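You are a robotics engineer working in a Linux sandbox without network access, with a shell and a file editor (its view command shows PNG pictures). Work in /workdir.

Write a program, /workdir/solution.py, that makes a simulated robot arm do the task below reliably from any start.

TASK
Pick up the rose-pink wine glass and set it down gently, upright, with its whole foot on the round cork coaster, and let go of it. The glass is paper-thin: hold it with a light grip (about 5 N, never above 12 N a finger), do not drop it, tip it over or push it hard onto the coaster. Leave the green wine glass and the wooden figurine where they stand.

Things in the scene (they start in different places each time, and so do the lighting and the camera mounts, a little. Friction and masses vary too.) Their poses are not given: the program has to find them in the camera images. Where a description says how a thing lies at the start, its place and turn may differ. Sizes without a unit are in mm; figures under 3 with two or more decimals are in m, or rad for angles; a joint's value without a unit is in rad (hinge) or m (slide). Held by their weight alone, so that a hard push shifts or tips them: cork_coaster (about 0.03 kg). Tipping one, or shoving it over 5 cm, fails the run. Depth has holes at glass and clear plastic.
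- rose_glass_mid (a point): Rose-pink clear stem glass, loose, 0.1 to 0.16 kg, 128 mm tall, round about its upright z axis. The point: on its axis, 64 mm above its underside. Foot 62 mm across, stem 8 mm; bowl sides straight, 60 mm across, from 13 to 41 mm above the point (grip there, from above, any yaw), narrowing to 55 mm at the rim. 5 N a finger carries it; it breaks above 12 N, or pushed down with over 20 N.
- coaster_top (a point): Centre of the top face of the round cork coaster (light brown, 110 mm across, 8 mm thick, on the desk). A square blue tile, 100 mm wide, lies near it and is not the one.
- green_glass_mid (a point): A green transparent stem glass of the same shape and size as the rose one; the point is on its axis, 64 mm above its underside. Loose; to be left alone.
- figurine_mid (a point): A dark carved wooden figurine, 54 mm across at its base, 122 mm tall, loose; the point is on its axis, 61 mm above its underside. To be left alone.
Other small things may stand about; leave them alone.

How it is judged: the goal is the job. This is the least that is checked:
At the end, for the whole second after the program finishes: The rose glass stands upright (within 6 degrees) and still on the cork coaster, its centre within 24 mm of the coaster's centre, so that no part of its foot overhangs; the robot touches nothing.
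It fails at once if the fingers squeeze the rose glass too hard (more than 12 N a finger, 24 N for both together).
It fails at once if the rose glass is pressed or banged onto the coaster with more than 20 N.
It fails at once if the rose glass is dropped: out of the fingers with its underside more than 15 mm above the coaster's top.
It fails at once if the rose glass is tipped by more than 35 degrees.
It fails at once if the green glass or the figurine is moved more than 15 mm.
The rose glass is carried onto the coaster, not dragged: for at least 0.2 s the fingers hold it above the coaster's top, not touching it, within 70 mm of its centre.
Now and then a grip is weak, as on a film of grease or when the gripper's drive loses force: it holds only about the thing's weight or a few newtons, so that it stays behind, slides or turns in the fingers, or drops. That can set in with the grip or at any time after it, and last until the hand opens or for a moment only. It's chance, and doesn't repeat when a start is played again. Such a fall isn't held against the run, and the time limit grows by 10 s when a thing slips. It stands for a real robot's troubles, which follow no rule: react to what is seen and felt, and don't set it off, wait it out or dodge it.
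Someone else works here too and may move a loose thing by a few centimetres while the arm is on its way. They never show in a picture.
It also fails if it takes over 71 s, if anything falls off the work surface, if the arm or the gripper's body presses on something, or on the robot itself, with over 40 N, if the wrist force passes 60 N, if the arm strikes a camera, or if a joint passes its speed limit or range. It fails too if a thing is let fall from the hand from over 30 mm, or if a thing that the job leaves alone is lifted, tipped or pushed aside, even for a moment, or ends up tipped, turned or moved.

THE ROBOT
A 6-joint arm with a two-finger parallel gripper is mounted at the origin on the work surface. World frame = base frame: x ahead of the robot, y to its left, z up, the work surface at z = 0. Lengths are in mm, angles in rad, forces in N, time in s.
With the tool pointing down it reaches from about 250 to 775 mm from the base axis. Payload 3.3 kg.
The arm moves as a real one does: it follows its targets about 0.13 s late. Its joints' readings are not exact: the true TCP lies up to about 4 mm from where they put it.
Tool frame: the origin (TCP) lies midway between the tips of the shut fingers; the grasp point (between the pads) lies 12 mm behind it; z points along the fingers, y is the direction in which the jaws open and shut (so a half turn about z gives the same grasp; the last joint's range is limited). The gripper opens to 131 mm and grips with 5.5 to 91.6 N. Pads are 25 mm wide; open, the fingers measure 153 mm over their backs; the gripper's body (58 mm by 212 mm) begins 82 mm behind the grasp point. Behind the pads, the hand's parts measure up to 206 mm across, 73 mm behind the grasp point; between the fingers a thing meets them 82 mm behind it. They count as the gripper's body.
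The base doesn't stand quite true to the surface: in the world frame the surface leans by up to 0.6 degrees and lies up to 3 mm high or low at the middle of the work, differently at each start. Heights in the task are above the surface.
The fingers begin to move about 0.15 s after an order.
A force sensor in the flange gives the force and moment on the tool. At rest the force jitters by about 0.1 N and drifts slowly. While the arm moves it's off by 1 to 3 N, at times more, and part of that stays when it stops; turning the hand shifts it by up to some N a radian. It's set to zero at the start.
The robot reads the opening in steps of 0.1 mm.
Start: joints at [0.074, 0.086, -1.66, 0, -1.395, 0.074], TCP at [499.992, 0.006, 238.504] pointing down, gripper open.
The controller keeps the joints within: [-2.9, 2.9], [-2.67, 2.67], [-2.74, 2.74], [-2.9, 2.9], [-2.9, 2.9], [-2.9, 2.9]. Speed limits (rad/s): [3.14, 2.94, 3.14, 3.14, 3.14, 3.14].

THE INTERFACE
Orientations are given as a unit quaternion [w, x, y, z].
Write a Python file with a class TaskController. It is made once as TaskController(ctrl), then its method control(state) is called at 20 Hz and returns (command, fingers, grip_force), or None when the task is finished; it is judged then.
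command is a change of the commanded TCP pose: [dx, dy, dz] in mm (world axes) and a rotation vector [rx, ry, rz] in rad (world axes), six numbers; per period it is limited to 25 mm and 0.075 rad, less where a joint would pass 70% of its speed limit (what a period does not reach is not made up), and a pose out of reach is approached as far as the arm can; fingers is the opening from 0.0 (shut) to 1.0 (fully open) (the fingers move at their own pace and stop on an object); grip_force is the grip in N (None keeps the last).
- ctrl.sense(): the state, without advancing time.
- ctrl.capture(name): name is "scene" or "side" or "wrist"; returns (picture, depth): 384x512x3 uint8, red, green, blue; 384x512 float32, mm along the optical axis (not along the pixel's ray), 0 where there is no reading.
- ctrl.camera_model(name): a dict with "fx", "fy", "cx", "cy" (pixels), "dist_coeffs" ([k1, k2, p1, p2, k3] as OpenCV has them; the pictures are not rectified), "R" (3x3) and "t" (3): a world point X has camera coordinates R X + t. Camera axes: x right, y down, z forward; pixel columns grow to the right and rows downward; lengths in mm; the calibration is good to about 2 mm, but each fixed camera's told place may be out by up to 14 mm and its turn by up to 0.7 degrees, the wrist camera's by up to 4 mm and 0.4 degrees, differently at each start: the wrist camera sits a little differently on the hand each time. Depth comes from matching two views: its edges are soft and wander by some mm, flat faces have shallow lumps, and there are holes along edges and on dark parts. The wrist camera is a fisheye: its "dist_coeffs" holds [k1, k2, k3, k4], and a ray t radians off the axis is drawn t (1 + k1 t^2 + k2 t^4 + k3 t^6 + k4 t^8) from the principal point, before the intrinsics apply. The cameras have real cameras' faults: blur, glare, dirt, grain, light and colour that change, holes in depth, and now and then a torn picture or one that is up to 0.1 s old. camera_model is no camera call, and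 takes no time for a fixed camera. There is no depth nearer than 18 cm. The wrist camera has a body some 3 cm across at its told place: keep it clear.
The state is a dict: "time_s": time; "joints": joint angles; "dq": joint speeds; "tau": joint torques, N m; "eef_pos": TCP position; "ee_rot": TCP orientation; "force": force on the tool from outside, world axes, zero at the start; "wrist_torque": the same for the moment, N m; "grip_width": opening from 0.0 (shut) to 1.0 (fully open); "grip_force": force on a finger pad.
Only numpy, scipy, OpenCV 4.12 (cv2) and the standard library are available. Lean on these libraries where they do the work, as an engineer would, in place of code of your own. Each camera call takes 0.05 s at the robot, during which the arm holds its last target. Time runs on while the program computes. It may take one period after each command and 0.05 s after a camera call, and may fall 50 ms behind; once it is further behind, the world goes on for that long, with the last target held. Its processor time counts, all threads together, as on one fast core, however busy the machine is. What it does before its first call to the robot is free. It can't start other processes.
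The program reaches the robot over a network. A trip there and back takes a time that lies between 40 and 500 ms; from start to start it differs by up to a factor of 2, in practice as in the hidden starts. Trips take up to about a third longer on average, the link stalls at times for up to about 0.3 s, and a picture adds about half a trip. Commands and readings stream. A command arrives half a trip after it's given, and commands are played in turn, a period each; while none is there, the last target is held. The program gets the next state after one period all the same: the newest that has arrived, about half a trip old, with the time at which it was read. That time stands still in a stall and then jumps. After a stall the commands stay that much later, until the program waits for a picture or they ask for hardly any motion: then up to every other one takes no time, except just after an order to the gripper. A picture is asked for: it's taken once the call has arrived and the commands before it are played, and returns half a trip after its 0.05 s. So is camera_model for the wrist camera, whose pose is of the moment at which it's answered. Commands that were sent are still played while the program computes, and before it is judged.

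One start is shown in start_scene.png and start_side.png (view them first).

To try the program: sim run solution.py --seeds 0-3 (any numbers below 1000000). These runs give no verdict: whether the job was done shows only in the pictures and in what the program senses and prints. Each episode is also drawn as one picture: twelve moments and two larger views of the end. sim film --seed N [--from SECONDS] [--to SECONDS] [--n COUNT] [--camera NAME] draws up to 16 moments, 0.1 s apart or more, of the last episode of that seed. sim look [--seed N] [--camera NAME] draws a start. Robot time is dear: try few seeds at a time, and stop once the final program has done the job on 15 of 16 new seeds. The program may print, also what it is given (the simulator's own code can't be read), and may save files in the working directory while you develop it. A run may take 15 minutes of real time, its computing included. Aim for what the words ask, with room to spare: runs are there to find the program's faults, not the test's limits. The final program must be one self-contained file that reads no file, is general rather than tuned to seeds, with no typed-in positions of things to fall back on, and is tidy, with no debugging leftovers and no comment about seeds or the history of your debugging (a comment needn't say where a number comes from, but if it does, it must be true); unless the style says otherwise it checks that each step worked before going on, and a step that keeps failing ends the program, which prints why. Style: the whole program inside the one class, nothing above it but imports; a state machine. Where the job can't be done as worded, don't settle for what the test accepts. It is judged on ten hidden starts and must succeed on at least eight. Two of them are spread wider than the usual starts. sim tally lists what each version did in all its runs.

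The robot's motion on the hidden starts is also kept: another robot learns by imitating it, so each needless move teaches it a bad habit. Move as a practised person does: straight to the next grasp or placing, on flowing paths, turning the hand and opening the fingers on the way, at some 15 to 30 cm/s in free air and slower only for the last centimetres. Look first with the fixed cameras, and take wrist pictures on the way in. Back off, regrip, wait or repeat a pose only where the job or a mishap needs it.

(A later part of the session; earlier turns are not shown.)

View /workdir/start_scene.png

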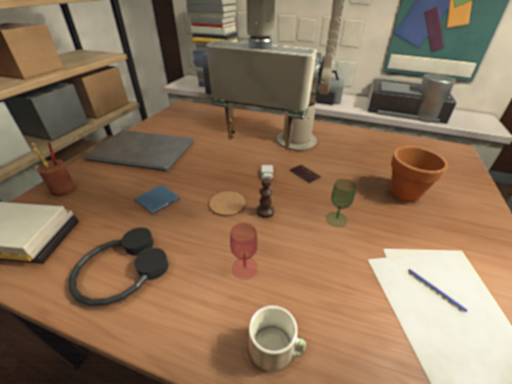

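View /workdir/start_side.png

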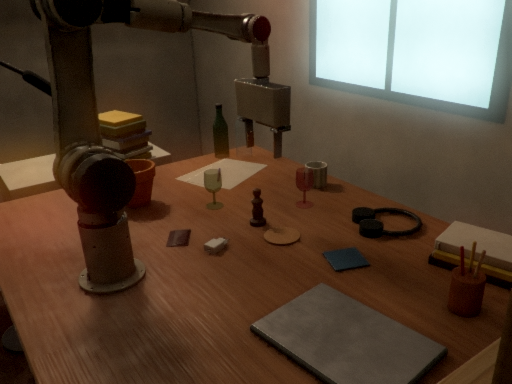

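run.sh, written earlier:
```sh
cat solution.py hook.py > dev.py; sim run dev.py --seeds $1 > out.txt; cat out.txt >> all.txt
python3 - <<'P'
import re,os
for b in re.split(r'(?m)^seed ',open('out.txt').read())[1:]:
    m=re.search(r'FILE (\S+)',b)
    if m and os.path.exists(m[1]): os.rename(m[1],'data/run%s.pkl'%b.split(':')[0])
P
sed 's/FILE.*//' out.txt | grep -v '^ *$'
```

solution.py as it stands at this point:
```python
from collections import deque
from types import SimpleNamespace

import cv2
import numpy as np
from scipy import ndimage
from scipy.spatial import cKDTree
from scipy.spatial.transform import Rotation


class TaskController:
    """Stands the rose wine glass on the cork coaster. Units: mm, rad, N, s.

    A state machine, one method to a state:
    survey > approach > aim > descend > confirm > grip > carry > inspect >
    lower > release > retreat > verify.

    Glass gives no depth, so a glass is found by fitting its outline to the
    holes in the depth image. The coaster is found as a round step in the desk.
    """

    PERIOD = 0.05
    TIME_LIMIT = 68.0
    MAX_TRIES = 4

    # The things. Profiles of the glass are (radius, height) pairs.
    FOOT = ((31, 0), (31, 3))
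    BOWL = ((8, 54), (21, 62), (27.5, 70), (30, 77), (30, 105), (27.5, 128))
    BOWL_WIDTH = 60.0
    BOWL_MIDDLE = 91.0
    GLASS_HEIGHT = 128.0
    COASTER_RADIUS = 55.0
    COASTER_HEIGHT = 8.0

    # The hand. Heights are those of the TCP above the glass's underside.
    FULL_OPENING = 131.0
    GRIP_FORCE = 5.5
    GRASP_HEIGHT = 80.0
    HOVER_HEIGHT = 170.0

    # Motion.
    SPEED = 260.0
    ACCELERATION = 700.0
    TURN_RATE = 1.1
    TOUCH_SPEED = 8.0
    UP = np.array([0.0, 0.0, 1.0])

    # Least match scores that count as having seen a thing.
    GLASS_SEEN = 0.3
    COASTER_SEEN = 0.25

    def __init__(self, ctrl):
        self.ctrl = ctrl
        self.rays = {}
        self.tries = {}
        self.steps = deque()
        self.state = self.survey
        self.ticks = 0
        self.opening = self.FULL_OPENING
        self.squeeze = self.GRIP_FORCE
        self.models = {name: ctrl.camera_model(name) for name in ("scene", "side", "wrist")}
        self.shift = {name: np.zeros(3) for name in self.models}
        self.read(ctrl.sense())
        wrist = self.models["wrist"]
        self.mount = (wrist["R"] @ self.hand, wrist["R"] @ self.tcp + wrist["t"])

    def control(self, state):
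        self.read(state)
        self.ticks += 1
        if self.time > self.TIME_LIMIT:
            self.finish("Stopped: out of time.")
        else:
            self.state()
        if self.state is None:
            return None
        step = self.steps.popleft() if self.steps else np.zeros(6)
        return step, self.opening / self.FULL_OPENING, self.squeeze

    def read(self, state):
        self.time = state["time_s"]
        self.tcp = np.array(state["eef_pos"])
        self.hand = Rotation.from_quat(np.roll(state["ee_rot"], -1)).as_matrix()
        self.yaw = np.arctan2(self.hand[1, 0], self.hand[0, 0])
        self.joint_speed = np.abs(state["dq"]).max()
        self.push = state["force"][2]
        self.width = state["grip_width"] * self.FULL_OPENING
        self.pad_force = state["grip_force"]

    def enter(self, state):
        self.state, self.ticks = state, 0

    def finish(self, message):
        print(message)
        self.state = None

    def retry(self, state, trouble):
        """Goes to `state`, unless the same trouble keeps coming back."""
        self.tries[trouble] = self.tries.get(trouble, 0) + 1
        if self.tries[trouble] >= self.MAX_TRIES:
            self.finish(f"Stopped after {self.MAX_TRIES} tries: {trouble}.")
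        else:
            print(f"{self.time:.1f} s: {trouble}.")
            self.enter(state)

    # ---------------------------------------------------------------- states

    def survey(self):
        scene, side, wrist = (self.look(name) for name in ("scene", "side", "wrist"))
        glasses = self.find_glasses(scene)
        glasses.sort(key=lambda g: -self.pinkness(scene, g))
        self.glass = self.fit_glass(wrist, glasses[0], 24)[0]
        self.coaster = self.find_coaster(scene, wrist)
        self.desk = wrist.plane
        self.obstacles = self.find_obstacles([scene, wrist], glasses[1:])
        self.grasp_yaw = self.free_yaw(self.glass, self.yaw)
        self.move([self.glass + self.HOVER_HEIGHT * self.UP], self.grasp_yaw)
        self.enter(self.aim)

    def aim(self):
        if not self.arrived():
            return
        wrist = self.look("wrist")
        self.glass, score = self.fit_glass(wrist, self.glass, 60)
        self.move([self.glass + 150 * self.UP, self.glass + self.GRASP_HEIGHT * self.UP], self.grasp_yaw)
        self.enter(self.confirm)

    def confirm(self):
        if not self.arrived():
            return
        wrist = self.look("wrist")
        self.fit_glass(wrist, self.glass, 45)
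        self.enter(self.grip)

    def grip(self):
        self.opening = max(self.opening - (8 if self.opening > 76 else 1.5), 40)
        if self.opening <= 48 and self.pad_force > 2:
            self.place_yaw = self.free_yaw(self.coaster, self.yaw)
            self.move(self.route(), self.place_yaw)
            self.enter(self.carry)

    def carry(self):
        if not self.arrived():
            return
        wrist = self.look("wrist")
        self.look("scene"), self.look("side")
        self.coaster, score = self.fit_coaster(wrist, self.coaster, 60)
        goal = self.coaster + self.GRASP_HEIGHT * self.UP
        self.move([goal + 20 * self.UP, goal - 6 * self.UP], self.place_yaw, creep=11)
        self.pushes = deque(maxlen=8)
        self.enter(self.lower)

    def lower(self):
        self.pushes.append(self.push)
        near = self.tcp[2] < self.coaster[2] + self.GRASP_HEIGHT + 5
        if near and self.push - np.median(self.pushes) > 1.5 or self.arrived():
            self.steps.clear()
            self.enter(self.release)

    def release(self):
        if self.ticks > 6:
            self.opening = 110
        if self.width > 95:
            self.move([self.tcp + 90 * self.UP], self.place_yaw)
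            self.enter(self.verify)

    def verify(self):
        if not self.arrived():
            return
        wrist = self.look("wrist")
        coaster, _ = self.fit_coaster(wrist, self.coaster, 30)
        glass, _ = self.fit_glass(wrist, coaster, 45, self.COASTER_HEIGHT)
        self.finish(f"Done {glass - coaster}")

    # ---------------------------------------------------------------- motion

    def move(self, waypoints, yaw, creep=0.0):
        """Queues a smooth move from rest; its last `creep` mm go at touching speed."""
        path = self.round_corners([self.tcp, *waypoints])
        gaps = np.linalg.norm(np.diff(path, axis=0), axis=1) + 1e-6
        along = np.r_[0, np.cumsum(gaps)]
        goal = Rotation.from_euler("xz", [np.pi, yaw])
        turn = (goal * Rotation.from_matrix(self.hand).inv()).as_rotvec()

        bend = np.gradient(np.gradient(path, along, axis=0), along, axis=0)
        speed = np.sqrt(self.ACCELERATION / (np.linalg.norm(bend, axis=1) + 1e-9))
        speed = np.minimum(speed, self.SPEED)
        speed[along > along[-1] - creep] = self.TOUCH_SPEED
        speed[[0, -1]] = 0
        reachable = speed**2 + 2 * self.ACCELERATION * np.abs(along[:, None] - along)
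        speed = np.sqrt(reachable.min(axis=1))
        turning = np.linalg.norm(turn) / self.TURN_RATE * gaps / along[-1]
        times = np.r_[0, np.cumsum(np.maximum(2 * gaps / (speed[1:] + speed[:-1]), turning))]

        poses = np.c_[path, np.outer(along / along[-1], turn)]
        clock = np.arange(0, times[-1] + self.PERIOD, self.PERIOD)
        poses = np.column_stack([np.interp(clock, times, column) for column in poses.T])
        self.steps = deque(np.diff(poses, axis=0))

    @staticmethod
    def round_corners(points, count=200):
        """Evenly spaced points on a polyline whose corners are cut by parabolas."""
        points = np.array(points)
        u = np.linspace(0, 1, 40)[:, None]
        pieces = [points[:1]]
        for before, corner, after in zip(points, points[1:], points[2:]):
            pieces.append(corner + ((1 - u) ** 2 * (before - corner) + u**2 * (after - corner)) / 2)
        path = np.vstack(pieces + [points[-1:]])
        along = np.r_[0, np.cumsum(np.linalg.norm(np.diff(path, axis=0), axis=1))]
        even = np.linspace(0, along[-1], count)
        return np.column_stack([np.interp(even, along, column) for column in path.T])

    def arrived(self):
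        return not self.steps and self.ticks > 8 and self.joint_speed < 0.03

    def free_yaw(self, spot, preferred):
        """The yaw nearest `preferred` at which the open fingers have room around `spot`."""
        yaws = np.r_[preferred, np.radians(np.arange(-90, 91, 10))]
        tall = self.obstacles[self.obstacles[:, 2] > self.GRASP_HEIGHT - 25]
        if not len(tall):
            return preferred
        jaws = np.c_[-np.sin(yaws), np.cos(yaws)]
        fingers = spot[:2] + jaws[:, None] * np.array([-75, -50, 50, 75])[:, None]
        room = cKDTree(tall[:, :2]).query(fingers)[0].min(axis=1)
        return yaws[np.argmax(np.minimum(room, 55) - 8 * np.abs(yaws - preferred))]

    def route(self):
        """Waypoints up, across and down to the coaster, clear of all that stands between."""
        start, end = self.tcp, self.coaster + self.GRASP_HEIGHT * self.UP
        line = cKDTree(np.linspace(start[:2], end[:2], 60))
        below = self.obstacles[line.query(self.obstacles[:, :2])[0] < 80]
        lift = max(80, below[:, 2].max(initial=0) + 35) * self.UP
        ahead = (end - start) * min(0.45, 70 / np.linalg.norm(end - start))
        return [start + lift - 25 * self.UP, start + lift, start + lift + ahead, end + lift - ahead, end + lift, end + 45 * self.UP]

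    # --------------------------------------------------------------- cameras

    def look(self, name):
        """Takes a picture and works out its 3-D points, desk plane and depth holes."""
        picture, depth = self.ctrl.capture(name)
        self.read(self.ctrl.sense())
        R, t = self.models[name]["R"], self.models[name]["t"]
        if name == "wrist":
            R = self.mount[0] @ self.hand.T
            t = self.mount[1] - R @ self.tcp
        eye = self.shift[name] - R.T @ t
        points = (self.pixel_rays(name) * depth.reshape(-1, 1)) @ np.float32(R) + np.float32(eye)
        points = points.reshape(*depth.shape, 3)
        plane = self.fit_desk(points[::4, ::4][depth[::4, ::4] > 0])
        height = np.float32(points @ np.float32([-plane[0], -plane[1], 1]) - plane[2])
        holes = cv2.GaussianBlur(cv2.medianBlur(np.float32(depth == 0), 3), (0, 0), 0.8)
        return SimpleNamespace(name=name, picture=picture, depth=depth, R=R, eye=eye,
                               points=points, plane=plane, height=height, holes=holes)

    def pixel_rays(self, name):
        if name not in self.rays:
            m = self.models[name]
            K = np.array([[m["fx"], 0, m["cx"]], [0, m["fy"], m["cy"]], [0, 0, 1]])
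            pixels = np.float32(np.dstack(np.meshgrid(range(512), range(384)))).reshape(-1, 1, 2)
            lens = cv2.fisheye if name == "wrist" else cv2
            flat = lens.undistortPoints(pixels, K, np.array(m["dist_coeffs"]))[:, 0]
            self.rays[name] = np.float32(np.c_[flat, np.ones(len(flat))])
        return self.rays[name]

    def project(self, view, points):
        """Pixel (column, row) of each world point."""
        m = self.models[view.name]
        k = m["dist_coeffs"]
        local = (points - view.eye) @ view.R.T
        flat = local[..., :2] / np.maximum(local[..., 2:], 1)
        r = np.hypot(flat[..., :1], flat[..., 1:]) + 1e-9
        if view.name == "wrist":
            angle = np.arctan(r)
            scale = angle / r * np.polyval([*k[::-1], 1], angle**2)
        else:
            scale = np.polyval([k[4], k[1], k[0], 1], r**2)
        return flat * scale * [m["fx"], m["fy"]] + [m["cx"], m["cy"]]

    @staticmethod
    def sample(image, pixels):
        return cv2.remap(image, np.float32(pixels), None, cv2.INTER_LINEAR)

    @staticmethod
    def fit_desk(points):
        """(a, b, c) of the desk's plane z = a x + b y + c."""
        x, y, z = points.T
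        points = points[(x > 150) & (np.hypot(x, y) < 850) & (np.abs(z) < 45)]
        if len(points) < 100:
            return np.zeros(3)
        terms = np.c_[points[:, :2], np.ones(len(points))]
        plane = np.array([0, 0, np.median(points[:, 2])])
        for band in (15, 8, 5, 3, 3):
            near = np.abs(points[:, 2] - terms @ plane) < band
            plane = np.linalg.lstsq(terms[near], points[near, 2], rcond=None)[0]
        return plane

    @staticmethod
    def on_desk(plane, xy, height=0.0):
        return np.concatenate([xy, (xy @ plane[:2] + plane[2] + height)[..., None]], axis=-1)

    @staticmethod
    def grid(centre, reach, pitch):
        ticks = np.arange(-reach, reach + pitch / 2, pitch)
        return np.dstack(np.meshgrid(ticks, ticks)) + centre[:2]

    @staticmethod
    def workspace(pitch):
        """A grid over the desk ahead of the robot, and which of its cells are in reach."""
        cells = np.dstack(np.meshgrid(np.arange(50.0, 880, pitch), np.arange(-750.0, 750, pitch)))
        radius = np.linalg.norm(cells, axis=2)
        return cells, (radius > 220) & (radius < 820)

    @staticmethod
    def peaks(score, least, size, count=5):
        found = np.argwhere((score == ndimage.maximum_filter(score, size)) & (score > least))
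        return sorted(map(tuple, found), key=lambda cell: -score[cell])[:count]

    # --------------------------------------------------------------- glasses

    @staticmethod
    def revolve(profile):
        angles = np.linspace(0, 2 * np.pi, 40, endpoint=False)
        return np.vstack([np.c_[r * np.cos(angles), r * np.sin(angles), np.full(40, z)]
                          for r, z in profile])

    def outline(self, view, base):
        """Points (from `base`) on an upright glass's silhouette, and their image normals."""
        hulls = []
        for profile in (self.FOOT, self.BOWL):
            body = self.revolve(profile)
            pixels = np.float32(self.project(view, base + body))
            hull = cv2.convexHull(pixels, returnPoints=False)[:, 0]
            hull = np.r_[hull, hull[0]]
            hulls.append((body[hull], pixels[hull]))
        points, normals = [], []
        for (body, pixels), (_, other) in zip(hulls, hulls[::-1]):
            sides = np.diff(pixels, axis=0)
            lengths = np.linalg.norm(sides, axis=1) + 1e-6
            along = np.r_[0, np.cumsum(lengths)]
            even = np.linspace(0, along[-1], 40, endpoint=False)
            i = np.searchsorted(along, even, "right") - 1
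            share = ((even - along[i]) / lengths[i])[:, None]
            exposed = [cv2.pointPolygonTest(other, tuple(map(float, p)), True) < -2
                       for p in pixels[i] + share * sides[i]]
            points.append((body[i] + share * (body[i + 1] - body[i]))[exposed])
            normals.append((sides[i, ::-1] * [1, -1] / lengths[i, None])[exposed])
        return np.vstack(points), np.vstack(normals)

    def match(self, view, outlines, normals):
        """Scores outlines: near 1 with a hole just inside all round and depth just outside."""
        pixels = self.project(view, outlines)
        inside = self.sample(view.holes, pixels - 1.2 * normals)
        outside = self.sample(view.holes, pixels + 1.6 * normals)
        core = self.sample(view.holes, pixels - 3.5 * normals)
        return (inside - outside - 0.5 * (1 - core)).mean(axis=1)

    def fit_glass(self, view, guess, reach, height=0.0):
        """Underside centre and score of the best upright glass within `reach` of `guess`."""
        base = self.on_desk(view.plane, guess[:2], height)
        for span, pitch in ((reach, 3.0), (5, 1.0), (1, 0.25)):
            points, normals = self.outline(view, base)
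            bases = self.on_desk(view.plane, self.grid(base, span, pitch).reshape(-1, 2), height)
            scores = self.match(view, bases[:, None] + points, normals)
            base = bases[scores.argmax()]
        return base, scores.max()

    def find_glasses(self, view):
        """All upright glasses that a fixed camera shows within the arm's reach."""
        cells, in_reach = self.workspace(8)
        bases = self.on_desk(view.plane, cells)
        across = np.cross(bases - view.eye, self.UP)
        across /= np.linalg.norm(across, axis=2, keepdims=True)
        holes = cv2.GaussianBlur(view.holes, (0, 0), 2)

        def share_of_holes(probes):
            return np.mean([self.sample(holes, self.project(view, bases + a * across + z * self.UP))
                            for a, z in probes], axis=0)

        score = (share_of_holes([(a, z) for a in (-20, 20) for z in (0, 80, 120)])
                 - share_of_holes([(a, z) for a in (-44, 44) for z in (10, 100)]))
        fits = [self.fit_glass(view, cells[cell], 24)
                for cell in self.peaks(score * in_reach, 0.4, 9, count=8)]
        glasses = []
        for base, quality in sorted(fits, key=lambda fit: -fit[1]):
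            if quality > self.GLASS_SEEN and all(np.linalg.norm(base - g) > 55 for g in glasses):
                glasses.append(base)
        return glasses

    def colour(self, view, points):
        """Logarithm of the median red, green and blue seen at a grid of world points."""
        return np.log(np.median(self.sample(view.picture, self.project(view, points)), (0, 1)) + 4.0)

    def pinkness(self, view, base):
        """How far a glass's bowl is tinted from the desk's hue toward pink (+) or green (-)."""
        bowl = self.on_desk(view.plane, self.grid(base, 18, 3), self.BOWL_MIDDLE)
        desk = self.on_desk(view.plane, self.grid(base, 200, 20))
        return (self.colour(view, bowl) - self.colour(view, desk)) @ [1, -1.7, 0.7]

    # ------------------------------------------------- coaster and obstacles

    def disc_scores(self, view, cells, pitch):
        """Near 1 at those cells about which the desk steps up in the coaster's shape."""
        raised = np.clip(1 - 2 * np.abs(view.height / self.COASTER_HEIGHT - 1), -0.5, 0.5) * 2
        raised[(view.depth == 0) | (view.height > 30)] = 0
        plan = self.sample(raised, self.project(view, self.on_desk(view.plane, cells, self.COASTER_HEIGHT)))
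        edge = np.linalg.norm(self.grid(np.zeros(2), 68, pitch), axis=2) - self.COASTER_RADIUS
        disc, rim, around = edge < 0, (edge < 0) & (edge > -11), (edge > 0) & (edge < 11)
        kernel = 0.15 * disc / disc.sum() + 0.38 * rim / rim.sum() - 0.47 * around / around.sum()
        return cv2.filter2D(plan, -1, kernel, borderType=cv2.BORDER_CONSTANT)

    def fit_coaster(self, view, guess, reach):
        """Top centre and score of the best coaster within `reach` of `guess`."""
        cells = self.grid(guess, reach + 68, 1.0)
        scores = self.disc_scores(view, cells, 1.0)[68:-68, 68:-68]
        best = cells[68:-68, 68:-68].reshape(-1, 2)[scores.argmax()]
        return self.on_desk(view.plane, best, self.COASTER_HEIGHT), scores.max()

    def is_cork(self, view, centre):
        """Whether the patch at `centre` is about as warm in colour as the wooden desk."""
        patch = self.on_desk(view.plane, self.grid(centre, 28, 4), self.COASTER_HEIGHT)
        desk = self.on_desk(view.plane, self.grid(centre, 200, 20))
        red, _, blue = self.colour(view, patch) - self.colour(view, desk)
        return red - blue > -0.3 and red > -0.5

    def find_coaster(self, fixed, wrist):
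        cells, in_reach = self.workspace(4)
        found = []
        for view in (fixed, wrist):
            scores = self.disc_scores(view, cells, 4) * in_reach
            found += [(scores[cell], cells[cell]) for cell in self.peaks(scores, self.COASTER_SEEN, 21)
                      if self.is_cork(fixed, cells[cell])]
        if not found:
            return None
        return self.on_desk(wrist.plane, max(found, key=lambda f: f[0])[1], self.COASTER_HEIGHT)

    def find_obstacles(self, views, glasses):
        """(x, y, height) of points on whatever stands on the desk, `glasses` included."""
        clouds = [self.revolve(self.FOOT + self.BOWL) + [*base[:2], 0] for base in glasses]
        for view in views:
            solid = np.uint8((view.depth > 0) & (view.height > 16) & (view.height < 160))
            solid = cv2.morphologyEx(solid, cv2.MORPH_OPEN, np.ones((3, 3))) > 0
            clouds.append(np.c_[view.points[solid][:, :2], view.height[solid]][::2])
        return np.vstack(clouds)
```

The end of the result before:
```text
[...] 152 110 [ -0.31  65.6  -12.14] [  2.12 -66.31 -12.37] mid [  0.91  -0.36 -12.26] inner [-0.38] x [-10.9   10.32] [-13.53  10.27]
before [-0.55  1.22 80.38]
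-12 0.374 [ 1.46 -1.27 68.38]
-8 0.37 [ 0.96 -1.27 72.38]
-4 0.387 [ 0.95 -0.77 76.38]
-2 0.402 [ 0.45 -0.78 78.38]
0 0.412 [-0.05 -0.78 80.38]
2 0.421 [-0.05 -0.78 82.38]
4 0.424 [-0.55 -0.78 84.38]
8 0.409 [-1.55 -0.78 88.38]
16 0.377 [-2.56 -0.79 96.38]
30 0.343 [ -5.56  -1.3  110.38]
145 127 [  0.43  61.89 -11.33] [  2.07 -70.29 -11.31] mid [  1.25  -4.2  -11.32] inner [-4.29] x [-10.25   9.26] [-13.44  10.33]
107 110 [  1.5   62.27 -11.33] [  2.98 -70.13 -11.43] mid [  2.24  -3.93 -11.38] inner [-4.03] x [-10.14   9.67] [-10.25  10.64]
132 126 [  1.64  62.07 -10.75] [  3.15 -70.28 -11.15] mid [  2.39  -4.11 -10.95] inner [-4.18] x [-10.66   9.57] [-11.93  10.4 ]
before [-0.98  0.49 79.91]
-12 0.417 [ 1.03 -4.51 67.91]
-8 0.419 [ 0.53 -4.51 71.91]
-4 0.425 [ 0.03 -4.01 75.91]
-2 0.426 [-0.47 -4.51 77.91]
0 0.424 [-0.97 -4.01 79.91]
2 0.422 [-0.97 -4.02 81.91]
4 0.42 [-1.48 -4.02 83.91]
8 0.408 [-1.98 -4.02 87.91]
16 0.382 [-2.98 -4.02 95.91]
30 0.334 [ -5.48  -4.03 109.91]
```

```bash
cd /workdir; cat > ed.py <<'E'
s=open('solution.py').read()
def between(a,b,new):
    global s
    i=s.index(a);j=s.index(b,i);s=s[:i]+new+s[j:]
between('    A state machine,','    Glass gives no','''    A state machine, one method to a state:
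    survey > aim > confirm > grip > inspect > lower > release > verify,
    with travel, descend and carry playing the moves between them.

''')
between('    # The hand.','    def control(','''    # The hand. Heights are those of the TCP above the glass's underside.
    FULL_OPENING = 131.0
    GRIP_OPENING = 44.0
    RELEASE_OPENING = 104.0
    GRIP_FORCE = 5.5
    PAD_CENTRE = np.array([0.0, 0.0, -12.0])
    GRASP_HEIGHT = 80.0
    HOVER_HEIGHT = 170.0

    # Motion.
    SPEED = 250.0
    ACCELERATION = 600.0
    TURN_RATE = 1.1
    TOUCH_SPEED = 2.5
    CARRY_LIFT = 80.0
    INSPECT_LIFT = 52.0
    UP = np.array([0.0, 0.0, 1.0])

    # Least match scores that count as having seen a thing.
    GLASS_SEEN = 0.3
    COASTER_SEEN = 0.3

    def __init__(self, ctrl):
        self.ctrl = ctrl
        self.state, self.next_state = self.survey, None
        self.ticks = self.idle_ticks = 0
        self.tries = {}
        self.steps = deque()
        self.pushes = deque(maxlen=12)
        self.opening = self.FULL_OPENING
        self.glass = self.coaster = self.obstacles = None
        self.held = self.held_width = None
        self.goal = self.touch_height = None
        self.carried = False

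        self.rays = {}
        self.models = {name: ctrl.camera_model(name) for name in ("scene", "side", "wrist")}
        self.scene_error = np.zeros(3)
        self.read(ctrl.sense())
        wrist = self.models["wrist"]
        self.mount_turn = wrist["R"] @ self.hand
        self.mount_place = (-wrist["R"].T @ wrist["t"] - self.tcp) @ self.hand

''')
between('    def control(','    def read(','''    def control(self, state):
        self.read(state)
        self.pushes.append(self.push)
        self.ticks += 1
        self.idle_ticks = 0 if self.steps else self.idle_ticks + 1
        if self.time > self.TIME_LIMIT:
            self.finish("Stopped: out of time.")
        else:
            self.state()
        if self.state is None:
            return None
        step = self.steps.popleft() if self.steps else np.zeros(6)
        return step, self.opening / self.FULL_OPENING, self.GRIP_FORCE

''')
between('    def retry(','    @staticmethod\n    def round_corners','''    def note(self, trouble):
        """Reports a mishap, and ends the program if it keeps coming back."""
        self.tries[trouble] = self.tries.get(trouble, 0) + 1
        if self.tries[trouble] >= self.MAX_TRIES:
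            self.finish(f"Stopped after {self.MAX_TRIES} tries: {trouble}.")
        else:
            print(f"{self.time:.1f} s: {trouble}.")

    def start_over(self, trouble):
        """Opens the empty hand, lifts it clear if it is low, and surveys the desk again."""
        self.opening = self.FULL_OPENING
        rise = self.HOVER_HEIGHT - self.tcp[2]
        if rise > 20:
            self.go([self.tcp + rise * self.UP], self.yaw, self.survey)
        else:
            self.enter(self.survey)
        self.note(trouble)

    # ---------------------------------------------------------------- states

    def survey(self):
        """Finds the rose glass, the coaster and the obstacles, and heads for the glass."""
        scene, side, wrist = (self.look(name) for name in ("scene", "side", "wrist"))
        rose, others = self.sort_glasses([scene, side])
        coaster = self.find_coaster(scene, wrist)
        if self.glass is None:
            self.calibrate_mount(wrist)
        if coaster is not None:
            self.coaster = coaster
            self.scene_error = self.fit_coaster(scene, coaster, 20)[0] - coaster
        if self.coaster is None:
            return self.start_over("the cork coaster is not to be seen")
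        if rose is None:
            return self.start_over("no upright rose glass is to be seen")
        self.glass, score = self.locate_glass(wrist, rose, 21)
        if score < self.GLASS_SEEN:
            self.glass = self.on_desk(wrist.plane, rose[:2])
        self.obstacles = self.find_obstacles([scene, wrist], others)
        self.hover()

    def aim(self):
        """Above the glass: measures it from close by and starts down around it."""
        wrist = self.look("wrist")
        if not self.track_glass(wrist, 60):
            return self.start_over("the glass is not where it was")
        if self.is_placed():
            return self.succeed()
        self.obstacles = np.vstack([self.obstacles, self.find_obstacles([wrist], [])])
        self.move([self.glass + height * self.UP
                   for height in (self.HOVER_HEIGHT - 8, self.GLASS_HEIGHT, self.GRASP_HEIGHT)],
                  self.pointing_down(self.yaw))
        self.enter(self.descend)

    def descend(self):
        if self.bump() > 6:
            self.brake(lambda: self.start_over("the fingers met something on the way down"))
        elif self.arrived():
            self.enter(self.confirm)

    def confirm(self):
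        """Checks that the glass still stands midway between the fingers."""
        if not self.track_glass(self.look("wrist"), 45):
            return self.start_over("the glass is not between the fingers")
        self.held = (self.glass - self.tcp) @ self.hand
        if np.abs(self.held - [0, 0, self.GRASP_HEIGHT]).max() < 4:
            return self.enter(self.grip)
        if abs(self.held[1]) < 28:
            self.go([self.glass + self.GRASP_HEIGHT * self.UP], self.yaw, self.confirm)
        else:
            self.hover()
        self.note("the glass is off centre between the fingers")

    def grip(self):
        """Closes, slowly near the bowl, and sets off once the bowl is felt."""
        pace = 9 if self.opening > self.BOWL_WIDTH + 15 else 2
        self.opening = max(self.opening - pace, self.GRIP_OPENING)
        if self.pad_force > 3 and abs(self.width - self.BOWL_WIDTH) < 2:
            self.held_width = self.width
            self.move(self.route(), self.pointing_down(self.free_yaw(self.coaster)))
            self.enter(self.carry)
        elif self.ticks > 40:
            self.enter(self.reopen)
            self.note("the fingers did not take hold of the bowl")

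    def reopen(self):
        self.opening = self.FULL_OPENING
        if self.width > self.RELEASE_OPENING:
            self.enter(self.confirm)
        elif self.ticks > 80:
            self.finish("Stopped: the fingers do not open.")

    def carry(self):
        if not self.holding():
            self.brake(self.lost)
        elif self.arrived():
            self.enter(self.inspect)

    def lost(self):
        self.start_over("the glass slipped out of the fingers")

    def inspect(self):
        """Above the coaster: measures it and how the glass hangs, and starts down."""
        wrist = self.look("wrist")
        if not self.holding():
            return self.enter(self.lost)
        if not self.track_coaster(wrist):
            return self.note("the coaster is not below the glass")
        self.carried = True
        slide, tilt = self.fit_held_glass(wrist)
        doubt = 2.0
        if abs(slide) > 5 or abs(tilt) > 0.04 or self.width < self.held_width - 0.5:
            print(f"{self.time:.1f} s: the glass has slid {slide:.0f} mm and turned {tilt:.2f} rad.")
            doubt = 8.0
        else:
            slide = tilt = 0.0
        hand = self.pointing_down(self.yaw) * Rotation.from_euler("y", -tilt)
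        touch = self.coaster - hand.apply(self.hang(self.held, slide, tilt))
        self.touch_height = touch[2]
        above = touch + max(0.7 * (self.tcp[2] - touch[2]), doubt + 4) * self.UP
        self.move([above, (above + touch) / 2, touch - (doubt + 5) * self.UP], hand, 2 * doubt + 5)
        self.enter(self.lower)

    def lower(self):
        """Creeps down until the coaster is felt to take the glass."""
        low = self.tcp[2] < self.touch_height + 12
        if not self.holding():
            self.brake(self.lost)
        elif self.bump() > (1.8 if low else 6):
            self.steps.clear()
            self.opening = self.RELEASE_OPENING
            self.enter(self.release)
        elif self.arrived():
            self.enter(self.release)
            self.note("the glass slid in the fingers as it was set down")

    def release(self):
        self.opening = self.RELEASE_OPENING
        if self.width > self.BOWL_WIDTH + 8:
            above = [*self.tcp[:2], self.coaster[2] + self.HOVER_HEIGHT]
            self.go([above], self.yaw, self.verify)
        elif self.ticks > 80:
            self.finish("Stopped: the fingers do not open.")

    def verify(self):
        """Checks that the glass stands upright, well inside the coaster's edge."""
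        wrist = self.look("wrist")
        self.glass = self.coaster
        if self.track_coaster(wrist) and self.track_glass(wrist, 45) and self.is_placed():
            self.succeed()
        else:
            self.start_over("the glass does not stand well on the coaster")

    def travel(self):
        if self.arrived():
            self.enter(self.next_state)

    def holding(self):
        return self.width > self.BOWL_WIDTH - 8

    def bump(self):
        """How far the upward force on the hand has risen above its recent level."""
        return self.push - np.median(self.pushes)

    def off_centre(self, glass):
        return np.linalg.norm((glass - self.coaster)[:2])

    def is_placed(self):
        return self.carried and self.off_centre(self.glass) < 15

    def succeed(self):
        self.finish(f"Done: the glass stands {self.off_centre(self.glass):.1f} mm "
                    "from the coaster's centre.")

    # ---------------------------------------------------------------- motion

    @staticmethod
    def pointing_down(yaw):
        return Rotation.from_euler("xz", [np.pi, yaw])

    def go(self, waypoints, yaw, next_state):
        self.move(waypoints, self.pointing_down(yaw))
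        self.next_state = next_state
        self.enter(self.travel)

    def hover(self):
        """Sets off for the point above the glass, rising first if the hand is low."""
        above = self.glass + self.HOVER_HEIGHT * self.UP
        heights = [above[2] - 25, above[2]] if self.tcp[2] < above[2] - 30 else []
        self.go([[*self.tcp[:2], z] for z in heights] + [above], self.free_yaw(self.glass), self.aim)

    def brake(self, next_state):
        """Cuts the move under way short, smoothly."""
        self.steps = deque(share * step for share, step in zip((0.8, 0.6, 0.4, 0.2), self.steps))
        self.goal, self.next_state = None, next_state
        self.enter(self.travel)

    def move(self, waypoints, hand, creep=0.0):
        """Queues a smooth move from rest; its last `creep` mm go at touching speed."""
        path = self.round_corners([self.tcp, *waypoints])
        gaps = np.linalg.norm(np.diff(path, axis=0), axis=1) + 1e-6
        along = np.r_[0, np.cumsum(gaps)]
        turn = (hand * Rotation.from_matrix(self.hand).inv()).as_rotvec()

        bend = np.gradient(np.gradient(path, along, axis=0), along, axis=0)
        speed = np.sqrt(self.ACCELERATION / (np.linalg.norm(bend, axis=1) + 1e-9))
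        speed = np.minimum(speed, self.SPEED)
        if creep:
            speed = np.minimum(speed, self.TOUCH_SPEED + 5 * np.maximum(along[-1] - creep - along, 0))
        speed[[0, -1]] = 0
        reachable = speed**2 + 2 * self.ACCELERATION * np.abs(along[:, None] - along)
        speed = np.sqrt(reachable.min(axis=1))
        turning = np.linalg.norm(turn) / self.TURN_RATE * gaps / along[-1]
        times = np.r_[0, np.cumsum(np.maximum(2 * gaps / (speed[1:] + speed[:-1]), turning))]

        poses = np.c_[path, np.outer(along / along[-1], turn)]
        clock = np.arange(0, times[-1] + self.PERIOD, self.PERIOD)
        steps = [np.diff(np.interp(clock, times, column)) for column in poses.T]
        self.steps = deque(np.column_stack([np.convolve(s, np.ones(3) / 3) for s in steps]))
        self.goal = path[-1]

''')
between('    def arrived(','    # --------------------------------------------------------------- cameras','''    def arrived(self):
        """Whether the move is over. The picture that follows it checks where it ended."""
        there = self.goal is None or np.linalg.norm(self.tcp - self.goal) < 3
        return self.idle_ticks > 25 or (self.idle_ticks > 2 and there and self.joint_speed < 0.05)

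    def free_yaw(self, spot):
        """The yaw nearest the present one at which the open fingers have room around `spot`."""
        yaws = np.r_[self.yaw, np.radians(np.arange(-90, 91, 10))]
        tall = self.obstacles[self.obstacles[:, 2] > self.GRASP_HEIGHT - 25]
        jaws = np.c_[-np.sin(yaws), np.cos(yaws)]
        fingers = spot[:2] + jaws[:, None] * np.array([-75, -50, 50, 75])[:, None]
        room = cKDTree(tall[:, :2]).query(fingers)[0].min(axis=1)
        return yaws[np.argmax(np.minimum(room, 65) - 8 * np.abs(yaws - self.yaw))]

    def route(self):
        """Waypoints to above the coaster: low and round tall things if there is a way, else over."""
        start, end = self.tcp, self.coaster + self.GRASP_HEIGHT * self.UP
        span = (end - start)[:2]
        distance = np.linalg.norm(span) + 1e-6
        aside = np.array([-span[1], span[0]]) / distance
        u = np.linspace(0, 1, 60)[:, None]
        straight = start[:2] + u * span
        bows = self.grid(np.zeros(2), 320, 40).reshape(-1, 2, 1, 1)
        tracks = straight + 3 * u * (1 - u) * (bows[:, 0] * (1 - u) + bows[:, 1] * u) * aside
        lengths = np.linalg.norm(np.diff(tracks, axis=1), axis=2).sum(axis=1)

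        # A track needs 90 mm of room, or less near an end that has less.
        tall = np.unique(np.round(self.obstacles[self.obstacles[:, 2] > 25, :2] / 4) * 4, axis=0)
        room = np.minimum(cKDTree(tall).query(tracks, distance_upper_bound=120)[0], 120)
        needed = np.min([room[0, i] - 6 + 0.15 * np.linalg.norm(tracks - straight[i], axis=2)
                         for i in (0, -1)], axis=0)
        radius = np.linalg.norm(tracks, axis=2)
        clear = ((room > np.clip(needed, 52, 90)) & (radius > 280) & (radius < 750)).all(axis=1)
        clear &= lengths < distance + 220
        if clear.any():
            track, lift = tracks[clear][lengths[clear].argmin()], self.CARRY_LIFT
        else:
            below = self.obstacles[cKDTree(straight).query(self.obstacles[:, :2])[0] < 90]
            track, lift = straight, max(self.CARRY_LIFT, below[:, 2].max(initial=0) + 55)

        top = start[2] + lift
        count = max(2, int(distance / 70) + 1)
        corners = track[np.linspace(0, len(track) - 1, count).astype(int)]
        return [[*start[:2], top - 40], *np.c_[corners, np.full(count, top)],
                end + self.INSPECT_LIFT * self.UP]

''')
between('        if name == "wrist":\n            R = self.mount','        points = (self.pixel','''        eye = -R.T @ t
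        if name == "wrist":
            R, eye = self.mount_turn @ self.hand.T, self.tcp + self.hand @ self.mount_place
''')
s=s.replace('''    def pixel_rays(''','''    def calibrate_mount(self, wrist):
        """Corrects the wrist camera's place on the hand by where it sees the open pads."""
        points = (wrist.points[wrist.depth > 0] - self.tcp) @ self.hand
        points = points[(np.abs(points) < [25, 90, 25]).all(axis=1)]
        pads = [points[sign * points[:, 1] > 48] for sign in (1, -1)]
        if min(map(len, pads)) > 40:
            # On a pad 25 mm wide, the 97th percentile lies 11.75 mm from the middle.
            x = np.mean([np.percentile(pad[:, 0], 97) for pad in pads]) - 11.75
            y = np.mean([np.median(pad[:, 1]) for pad in pads])
            self.mount_place = self.mount_place - np.clip([x, y, 0], -5, 5)

    def pixel_rays(''')
s=s.replace('''    def find_glasses(''','''    def locate_glass(self, view, guess, reach):
        """As fit_glass, for a glass that may stand on the desk or on the coaster."""
        base, score = self.fit_glass(view, guess, reach)
        if self.off_centre(base) < self.COASTER_RADIUS:
            return self.fit_glass(view, base, 9, self.COASTER_HEIGHT)
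        return base, score

    def track_glass(self, wrist, reach):
        """Updates the glass's place. A faint match will do only where the glass was expected."""
        base, score = self.locate_glass(wrist, self.glass, reach)
        expected = np.linalg.norm((base - self.glass)[:2]) < 10
        seen = score > self.GLASS_SEEN * (0.5 if expected else 1)
        if seen:
            self.glass = base
        return seen

    def hang(self, points, slide, tilt):
        """Where tool-frame points of the glass go when it slides and turns between the pads."""
        shifted = points + [0, 0, slide] - self.PAD_CENTRE
        return Rotation.from_euler("y", tilt).apply(shifted) + self.PAD_CENTRE

    def fit_held_glass(self, wrist):
        """How far the glass has slid and turned between the pads since it was gripped."""
        held = self.held * [1, 0, 1]
        points, normals = self.outline(wrist, self.tcp + self.hand @ held)
        poses = np.array([(slide, tilt) for slide in range(-10, 51, 2)
                          for tilt in np.arange(-0.36, 0.37, 0.01)])
        outlines = np.array([self.hang(held + points @ self.hand, *pose) for pose in poses])
        scores = self.match(wrist, self.tcp + outlines @ self.hand.T, normals)
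        return poses[np.argmax(scores - 0.001 * np.abs(poses[:, 0]))]

    def find_glasses(''')
s=s.replace('''    # ------------------------------------------------- coaster and''','''    def sort_glasses(self, views):
        """The rose glass (None if there is none) and the other glasses in the fixed views."""
        glasses = []
        for view in views:
            for base in self.find_glasses(view):
                same = [tints for known, tints in glasses if np.linalg.norm((base - known)[:2]) < 50]
                if same:
                    same[0].append(self.pinkness(view, base))
                else:
                    glasses.append((base, [self.pinkness(view, base)]))
        glasses.sort(key=lambda glass: -sum(glass[1]))
        rose = glasses.pop(0)[0] if glasses and sum(glasses[0][1]) > 0.12 else None
        return rose, [base for base, _ in glasses]

    # ------------------------------------------------- coaster and''')
s=s.replace('''            found += [(scores[cell], cells[cell]) for cell in self.peaks(scores, self.COASTER_SEEN, 21)
                      if self.is_cork(fixed, cells[cell])]''','''            found += [(scores[cell], cells[cell]) for cell in self.peaks(scores, self.COASTER_SEEN, 21)
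                      if self.is_cork(fixed, cells[cell])]''')
s=s.replace('''        cells, in_reach = self.workspace(4)
''','''        """Top centre of the cork coaster, or None. Once known, it is sought only nearby."""
        cells, in_reach = self.workspace(4)
        if self.coaster is not None:
            in_reach &= np.linalg.norm(cells - self.coaster[:2], axis=2) < 80
''')
s=s.replace('''    def find_obstacles(''','''    def track_coaster(self, wrist):
        """Updates the coaster's place; asks the scene camera if the glass hides too much of it."""
        centre, score = self.fit_coaster(wrist, self.coaster, 60)
        if score < self.COASTER_SEEN + 0.1:
            centre, score = self.fit_coaster(self.look("scene"), self.coaster + self.scene_error, 70)
            centre = self.on_desk(wrist.plane, (centre - self.scene_error)[:2], self.COASTER_HEIGHT)
        if score > self.COASTER_SEEN:
            self.coaster = centre
        return score > self.COASTER_SEEN

    def find_obstacles(''')
s=s.replace('''        return np.vstack(clouds)
''','''        cloud = np.vstack(clouds)
        fingers = (np.abs((cloud - self.tcp) @ self.hand) < [35, 100, 25]).all(axis=1)
        rose = np.linalg.norm(cloud[:, :2] - self.glass[:2], axis=1) < 38
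        return cloud[~(fingers | rose)]
''')
open('solution.py','w').write(s)
h=open('hook.py').read()
h=h.replace("    def dump(","""    def fit_held_glass(s,v):
        r=super().fit_held_glass(v); print('H %.0f %.2f w%.1f'%(*r,s.width)); return r
    def route(s):
        r=super().route(); p=np.array(r); print('route top %.0f len %.0f of %.0f'%(p[:,2].max(),np.linalg.norm(np.diff(p[:,:2],axis=0),axis=1).sum(),np.linalg.norm(p[0,:2]-p[-1,:2]))); return r
    def release(s):
        if s.ticks==1: print('touch err %.1f'%(s.tcp[2]-s.touch_height))
        super().release()
    def dump(""")
open('hook.py','w').write(h)
E
python3 ed.py; bash run.sh 1-6
```

```text
seed 1: ran (13.22 s, 0.27 s of it while the program computed)
  peaks (forces smoothed over 0.04 s; joint_speed as a share of its limit): {'wrist_N': 6.37, 'joint_speed': 0.2}
  printed:
    G [641.2  84.2  -0.8] 0.84 tcp [499.7   0.  238.1] yaw 0.00
    >travel 0.93 
    >aim 2.62 G [643.   80.   -0.2] 0.68 tcp [641.6  84.2 170.5] yaw -0.00
    >descend 2.97 >confirm 4.07 G [642.8  79.8  -0.4] 0.60 tcp [643.2  80.1  79.3] yaw 0.00
    >grip 4.41 route top 159 len 165 of 165
    >carry 5.36 >inspect 7.46 C [574.  -74.    7.9] 0.59 from [574.  -70.    7.8]
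    H 2 0.00 w59.7
    >lower 7.79 >release 9.96 touch err -0.0
    >travel 10.36 >verify 11.51 C [574.  -75.    8.4] 0.56 from [574.  -74.    7.9]
    G [571.2 -74.    0.4] 0.69 tcp [574.  -73.7 177.1] yaw -0.00
    G [574.2 -73.8   8.4] 0.83 tcp [574.  -73.7 177.1] yaw -0.00
    Done: the glass stands 1.3 mm from the coaster's centre.
seed 2: ran (20.36 s, 0.29 s of it while the program computed)
  peaks (forces smoothed over 0.04 s; joint_speed as a share of its limit): {'wrist_N': 6.89, 'joint_speed': 0.16}; upsets: ['rose_glass was moved 19 mm at 2.4 s']
  printed:
    G [451.   83.5   2.7] 0.61 tcp [499.8   0.  238.1] yaw -0.00
    >travel 1.31 
    >aim 2.76 G [469.   75.    2.6] 0.85 tcp [451.3  83.4 173.2] yaw -0.00
    >descend 3.21 >confirm 4.51 G [469.   75.2   1.8] 0.62 tcp [469.2  75.2  82.9] yaw -0.00
    >grip 4.96 route top 162 len 382 of 382
    >carry 6.01 >inspect 9.06 C [ 531.  -304.     7.6] 0.60 from [ 530. -302.   10.]
    H 6 0.00 w59.7
    9.5 s: the glass has slid 6 mm and turned 0.00 rad.
    >lower 9.50 >release 16.74 touch err -6.6
    >travel 17.24 >verify 18.44 C [ 532.  -305.     8.8] 0.57 from [ 531.  -304.     7.6]
    G [ 529.2 -305.     0.8] 0.68 tcp [ 530.9 -304.3  177.4] yaw -0.00
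    G [ 532.  -304.2    8.8] 0.79 tcp [ 530.9 -304.3  177.4] yaw -0.00
    Done: the glass stands 0.8 mm from the coaster's centre.
seed 3: ran (15.2 s, 0.38 s of it while the program computed)
  peaks (forces smoothed over 0.04 s; joint_speed as a share of its limit): {'wrist_N': 7.3, 'joint_speed': 0.15}; upsets: ['rose_glass was moved 25 mm at 2.0 s']
  printed:
    G [614.5 201.5   0.8] 0.83 tcp [499.8   0.  238.1] yaw -0.00
    >travel 1.11 
    >aim 3.09 G [601.5 221.5   1.3] 0.69 tcp [614.9 201.5 171.7] yaw -0.00
    >descend 3.48 >confirm 4.78 G [602.  221.5   0.9] 0.60 tcp [601.5 221.7  81.5] yaw 0.00
    >grip 5.17 route top 161 len 372 of 372
    >carry 6.17 >inspect 9.07 C [ 577.  -154.     7.2] 0.58 from [ 578.  -150.     6.8]
    H 0 0.01 w59.7
    >lower 9.47 >release 11.76 touch err -0.2
    >travel 12.21 >verify 13.36 C [ 578.  -153.     7.7] 0.60 from [ 577.  -154.     7.2]
    G [ 576.5 -153.5   -0.3] 0.56 tcp [ 576.1 -153.9  176.7] yaw -0.00
    G [ 576.  -153.8    7.7] 0.78 tcp [ 576.1 -153.9  176.7] yaw -0.00
    Done: the glass stands 2.1 mm from the coaster's centre.
seed 4: ran (20.22 s, 0.5 s of it while the program computed)
  peaks (forces smoothed over 0.04 s; joint_speed as a share of its limit): {'wrist_N': 4.73, 'joint_speed': 0.25}
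  printed:
    G [495.  159.8   1.1] 0.76 tcp [499.8   0.  238.1] yaw -0.00
    >travel 0.85 
    >aim 2.67 G [494.8 158.    1. ] 0.84 tcp [494.7 159.  171.2] yaw 1.05
    >descend 2.98 >confirm 4.08 G [494.5 158.5   0.6] 0.54 tcp [495.3 159.6  81.7] yaw 1.05
    >grip 4.40 route top 161 len 465 of 465
    >carry 5.35 >travel 6.15 >lost 6.65 >survey 6.70 6.7 s: the glass slipped out of the fingers.
    G [494.  156.2   1. ] 0.85 tcp [496.7 116.7 161. ] yaw 1.05
    >travel 7.53 >aim 8.59 G [494.  156.5   1.1] 0.85 tcp [493.7 156.5 170.9] yaw 1.05
    >descend 8.91 >confirm 10.01 G [494.  157.    0.6] 0.56 tcp [494.5 156.3  81.6] yaw 1.05
    >grip 10.32 route top 161 len 466 of 466
    >carry 11.27 >inspect 14.52 C [ 508.  -312.     9.4] 0.59 from [ 502.  -310.    10.5]
    H 2 -0.01 w59.7
    >lower 14.82 >release 16.99 touch err -0.4
    >travel 17.39 >verify 18.49 C [ 508. -312.   10.] 0.60 from [ 508.  -312.     9.4]
    G [ 507.8 -315.5    2. ] 0.72 tcp [ 508.2 -312.4  178.5] yaw 1.05
    G [ 508.5 -312.8   10. ] 0.85 tcp [ 508.2 -312.4  178.5] yaw 1.05
    Done: the glass stands 0.9 mm from the coaster's centre.
seed 5: ran (24.83 s, 0.27 s of it while the program computed)
  peaks (forces smoothed over 0.04 s; joint_speed as a share of its limit): {'wrist_N': 6.18, 'joint_speed': 0.19}
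  printed:
    G [390.5 367.2   2.5] 0.45 tcp [499.8   0.  238.1] yaw 0.00
    >travel 1.20 
    >aim 3.75 G [384.5 368.8   2.9] 0.67 tcp [390.8 366.9 173. ] yaw -0.00
    >descend 4.17 >confirm 5.37 G [384.5 368.8   2.5] 0.49 tcp [384.6 369.2  83.2] yaw 0.00
    >grip 5.78 route top 266 len 621 of 621
    >carry 6.78 >inspect 11.58 C [ 423.  -247.     5.1] 0.53 from [ 430.  -250.     6.3]
    H 12 -0.02 w59.9
    12.0 s: the glass has slid 12 mm and turned -0.02 rad.
    >lower 12.00 >release 21.37 touch err -12.0
    >travel 21.82 >verify 23.02 C [ 424.  -246.     6.2] 0.54 from [ 423.  -247.     5.1]
    G [ 422.  -247.    -1.8] 0.64 tcp [ 423.2 -246.4  174.8] yaw -0.00
    G [ 424.8 -246.2    6.2] 0.81 tcp [ 423.2 -246.4  174.8] yaw -0.00
    Done: the glass stands 0.8 mm from the coaster's centre.
seed 6: ran (15.88 s, 0.22 s of it while the program computed)
  peaks (forces smoothed over 0.04 s; joint_speed as a share of its limit): {'wrist_N': 7.54, 'joint_speed': 0.16}
  printed:
    G [467.2 249.    8.4] 0.85 tcp [499.8   0.  238.1] yaw -0.00
    >travel 1.25 
    >aim 3.26 G [467.2 250.8   7.9] 0.83 tcp [467.4 248.8 178.9] yaw -0.00
    >descend 3.68 >confirm 4.88 G [467.  250.2   7.8] 0.60 tcp [467.5 251.   88.1] yaw 0.00
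    >grip 5.32 route top 271 len 288 of 288
    >carry 6.32 >inspect 9.77 C [528.  -28.   14.6] 0.58 from [530.  -30.   15.2]
    H 0 0.00 w59.7
    >lower 10.19 >release 12.40 touch err -0.1
    >travel 12.85 >verify 14.05 C [528.  -28.   15.8] 0.60 from [528.  -28.   14.6]
    G [526.5 -26.2   7.8] 0.72 tcp [528.5 -27.2 184. ] yaw -0.35
    G [529.2 -26.8  15.8] 0.85 tcp [528.5 -27.2 184. ] yaw -0.35
    Done: the glass stands 1.8 mm from the coaster's centre.
seed 1 drawn, picture: /workdir/pics/film_16_1.png
seed 2 drawn, picture: /workdir/pics/film_16_2.png
seed 3 drawn, picture: /workdir/pics/film_16_3.png
seed 4 drawn, picture: /workdir/pics/film_16_4.png
seed 5 drawn, picture: /workdir/pics/film_16_5.png
seed 6 drawn, picture: /workdir/pics/film_16_6.png
6 run
```

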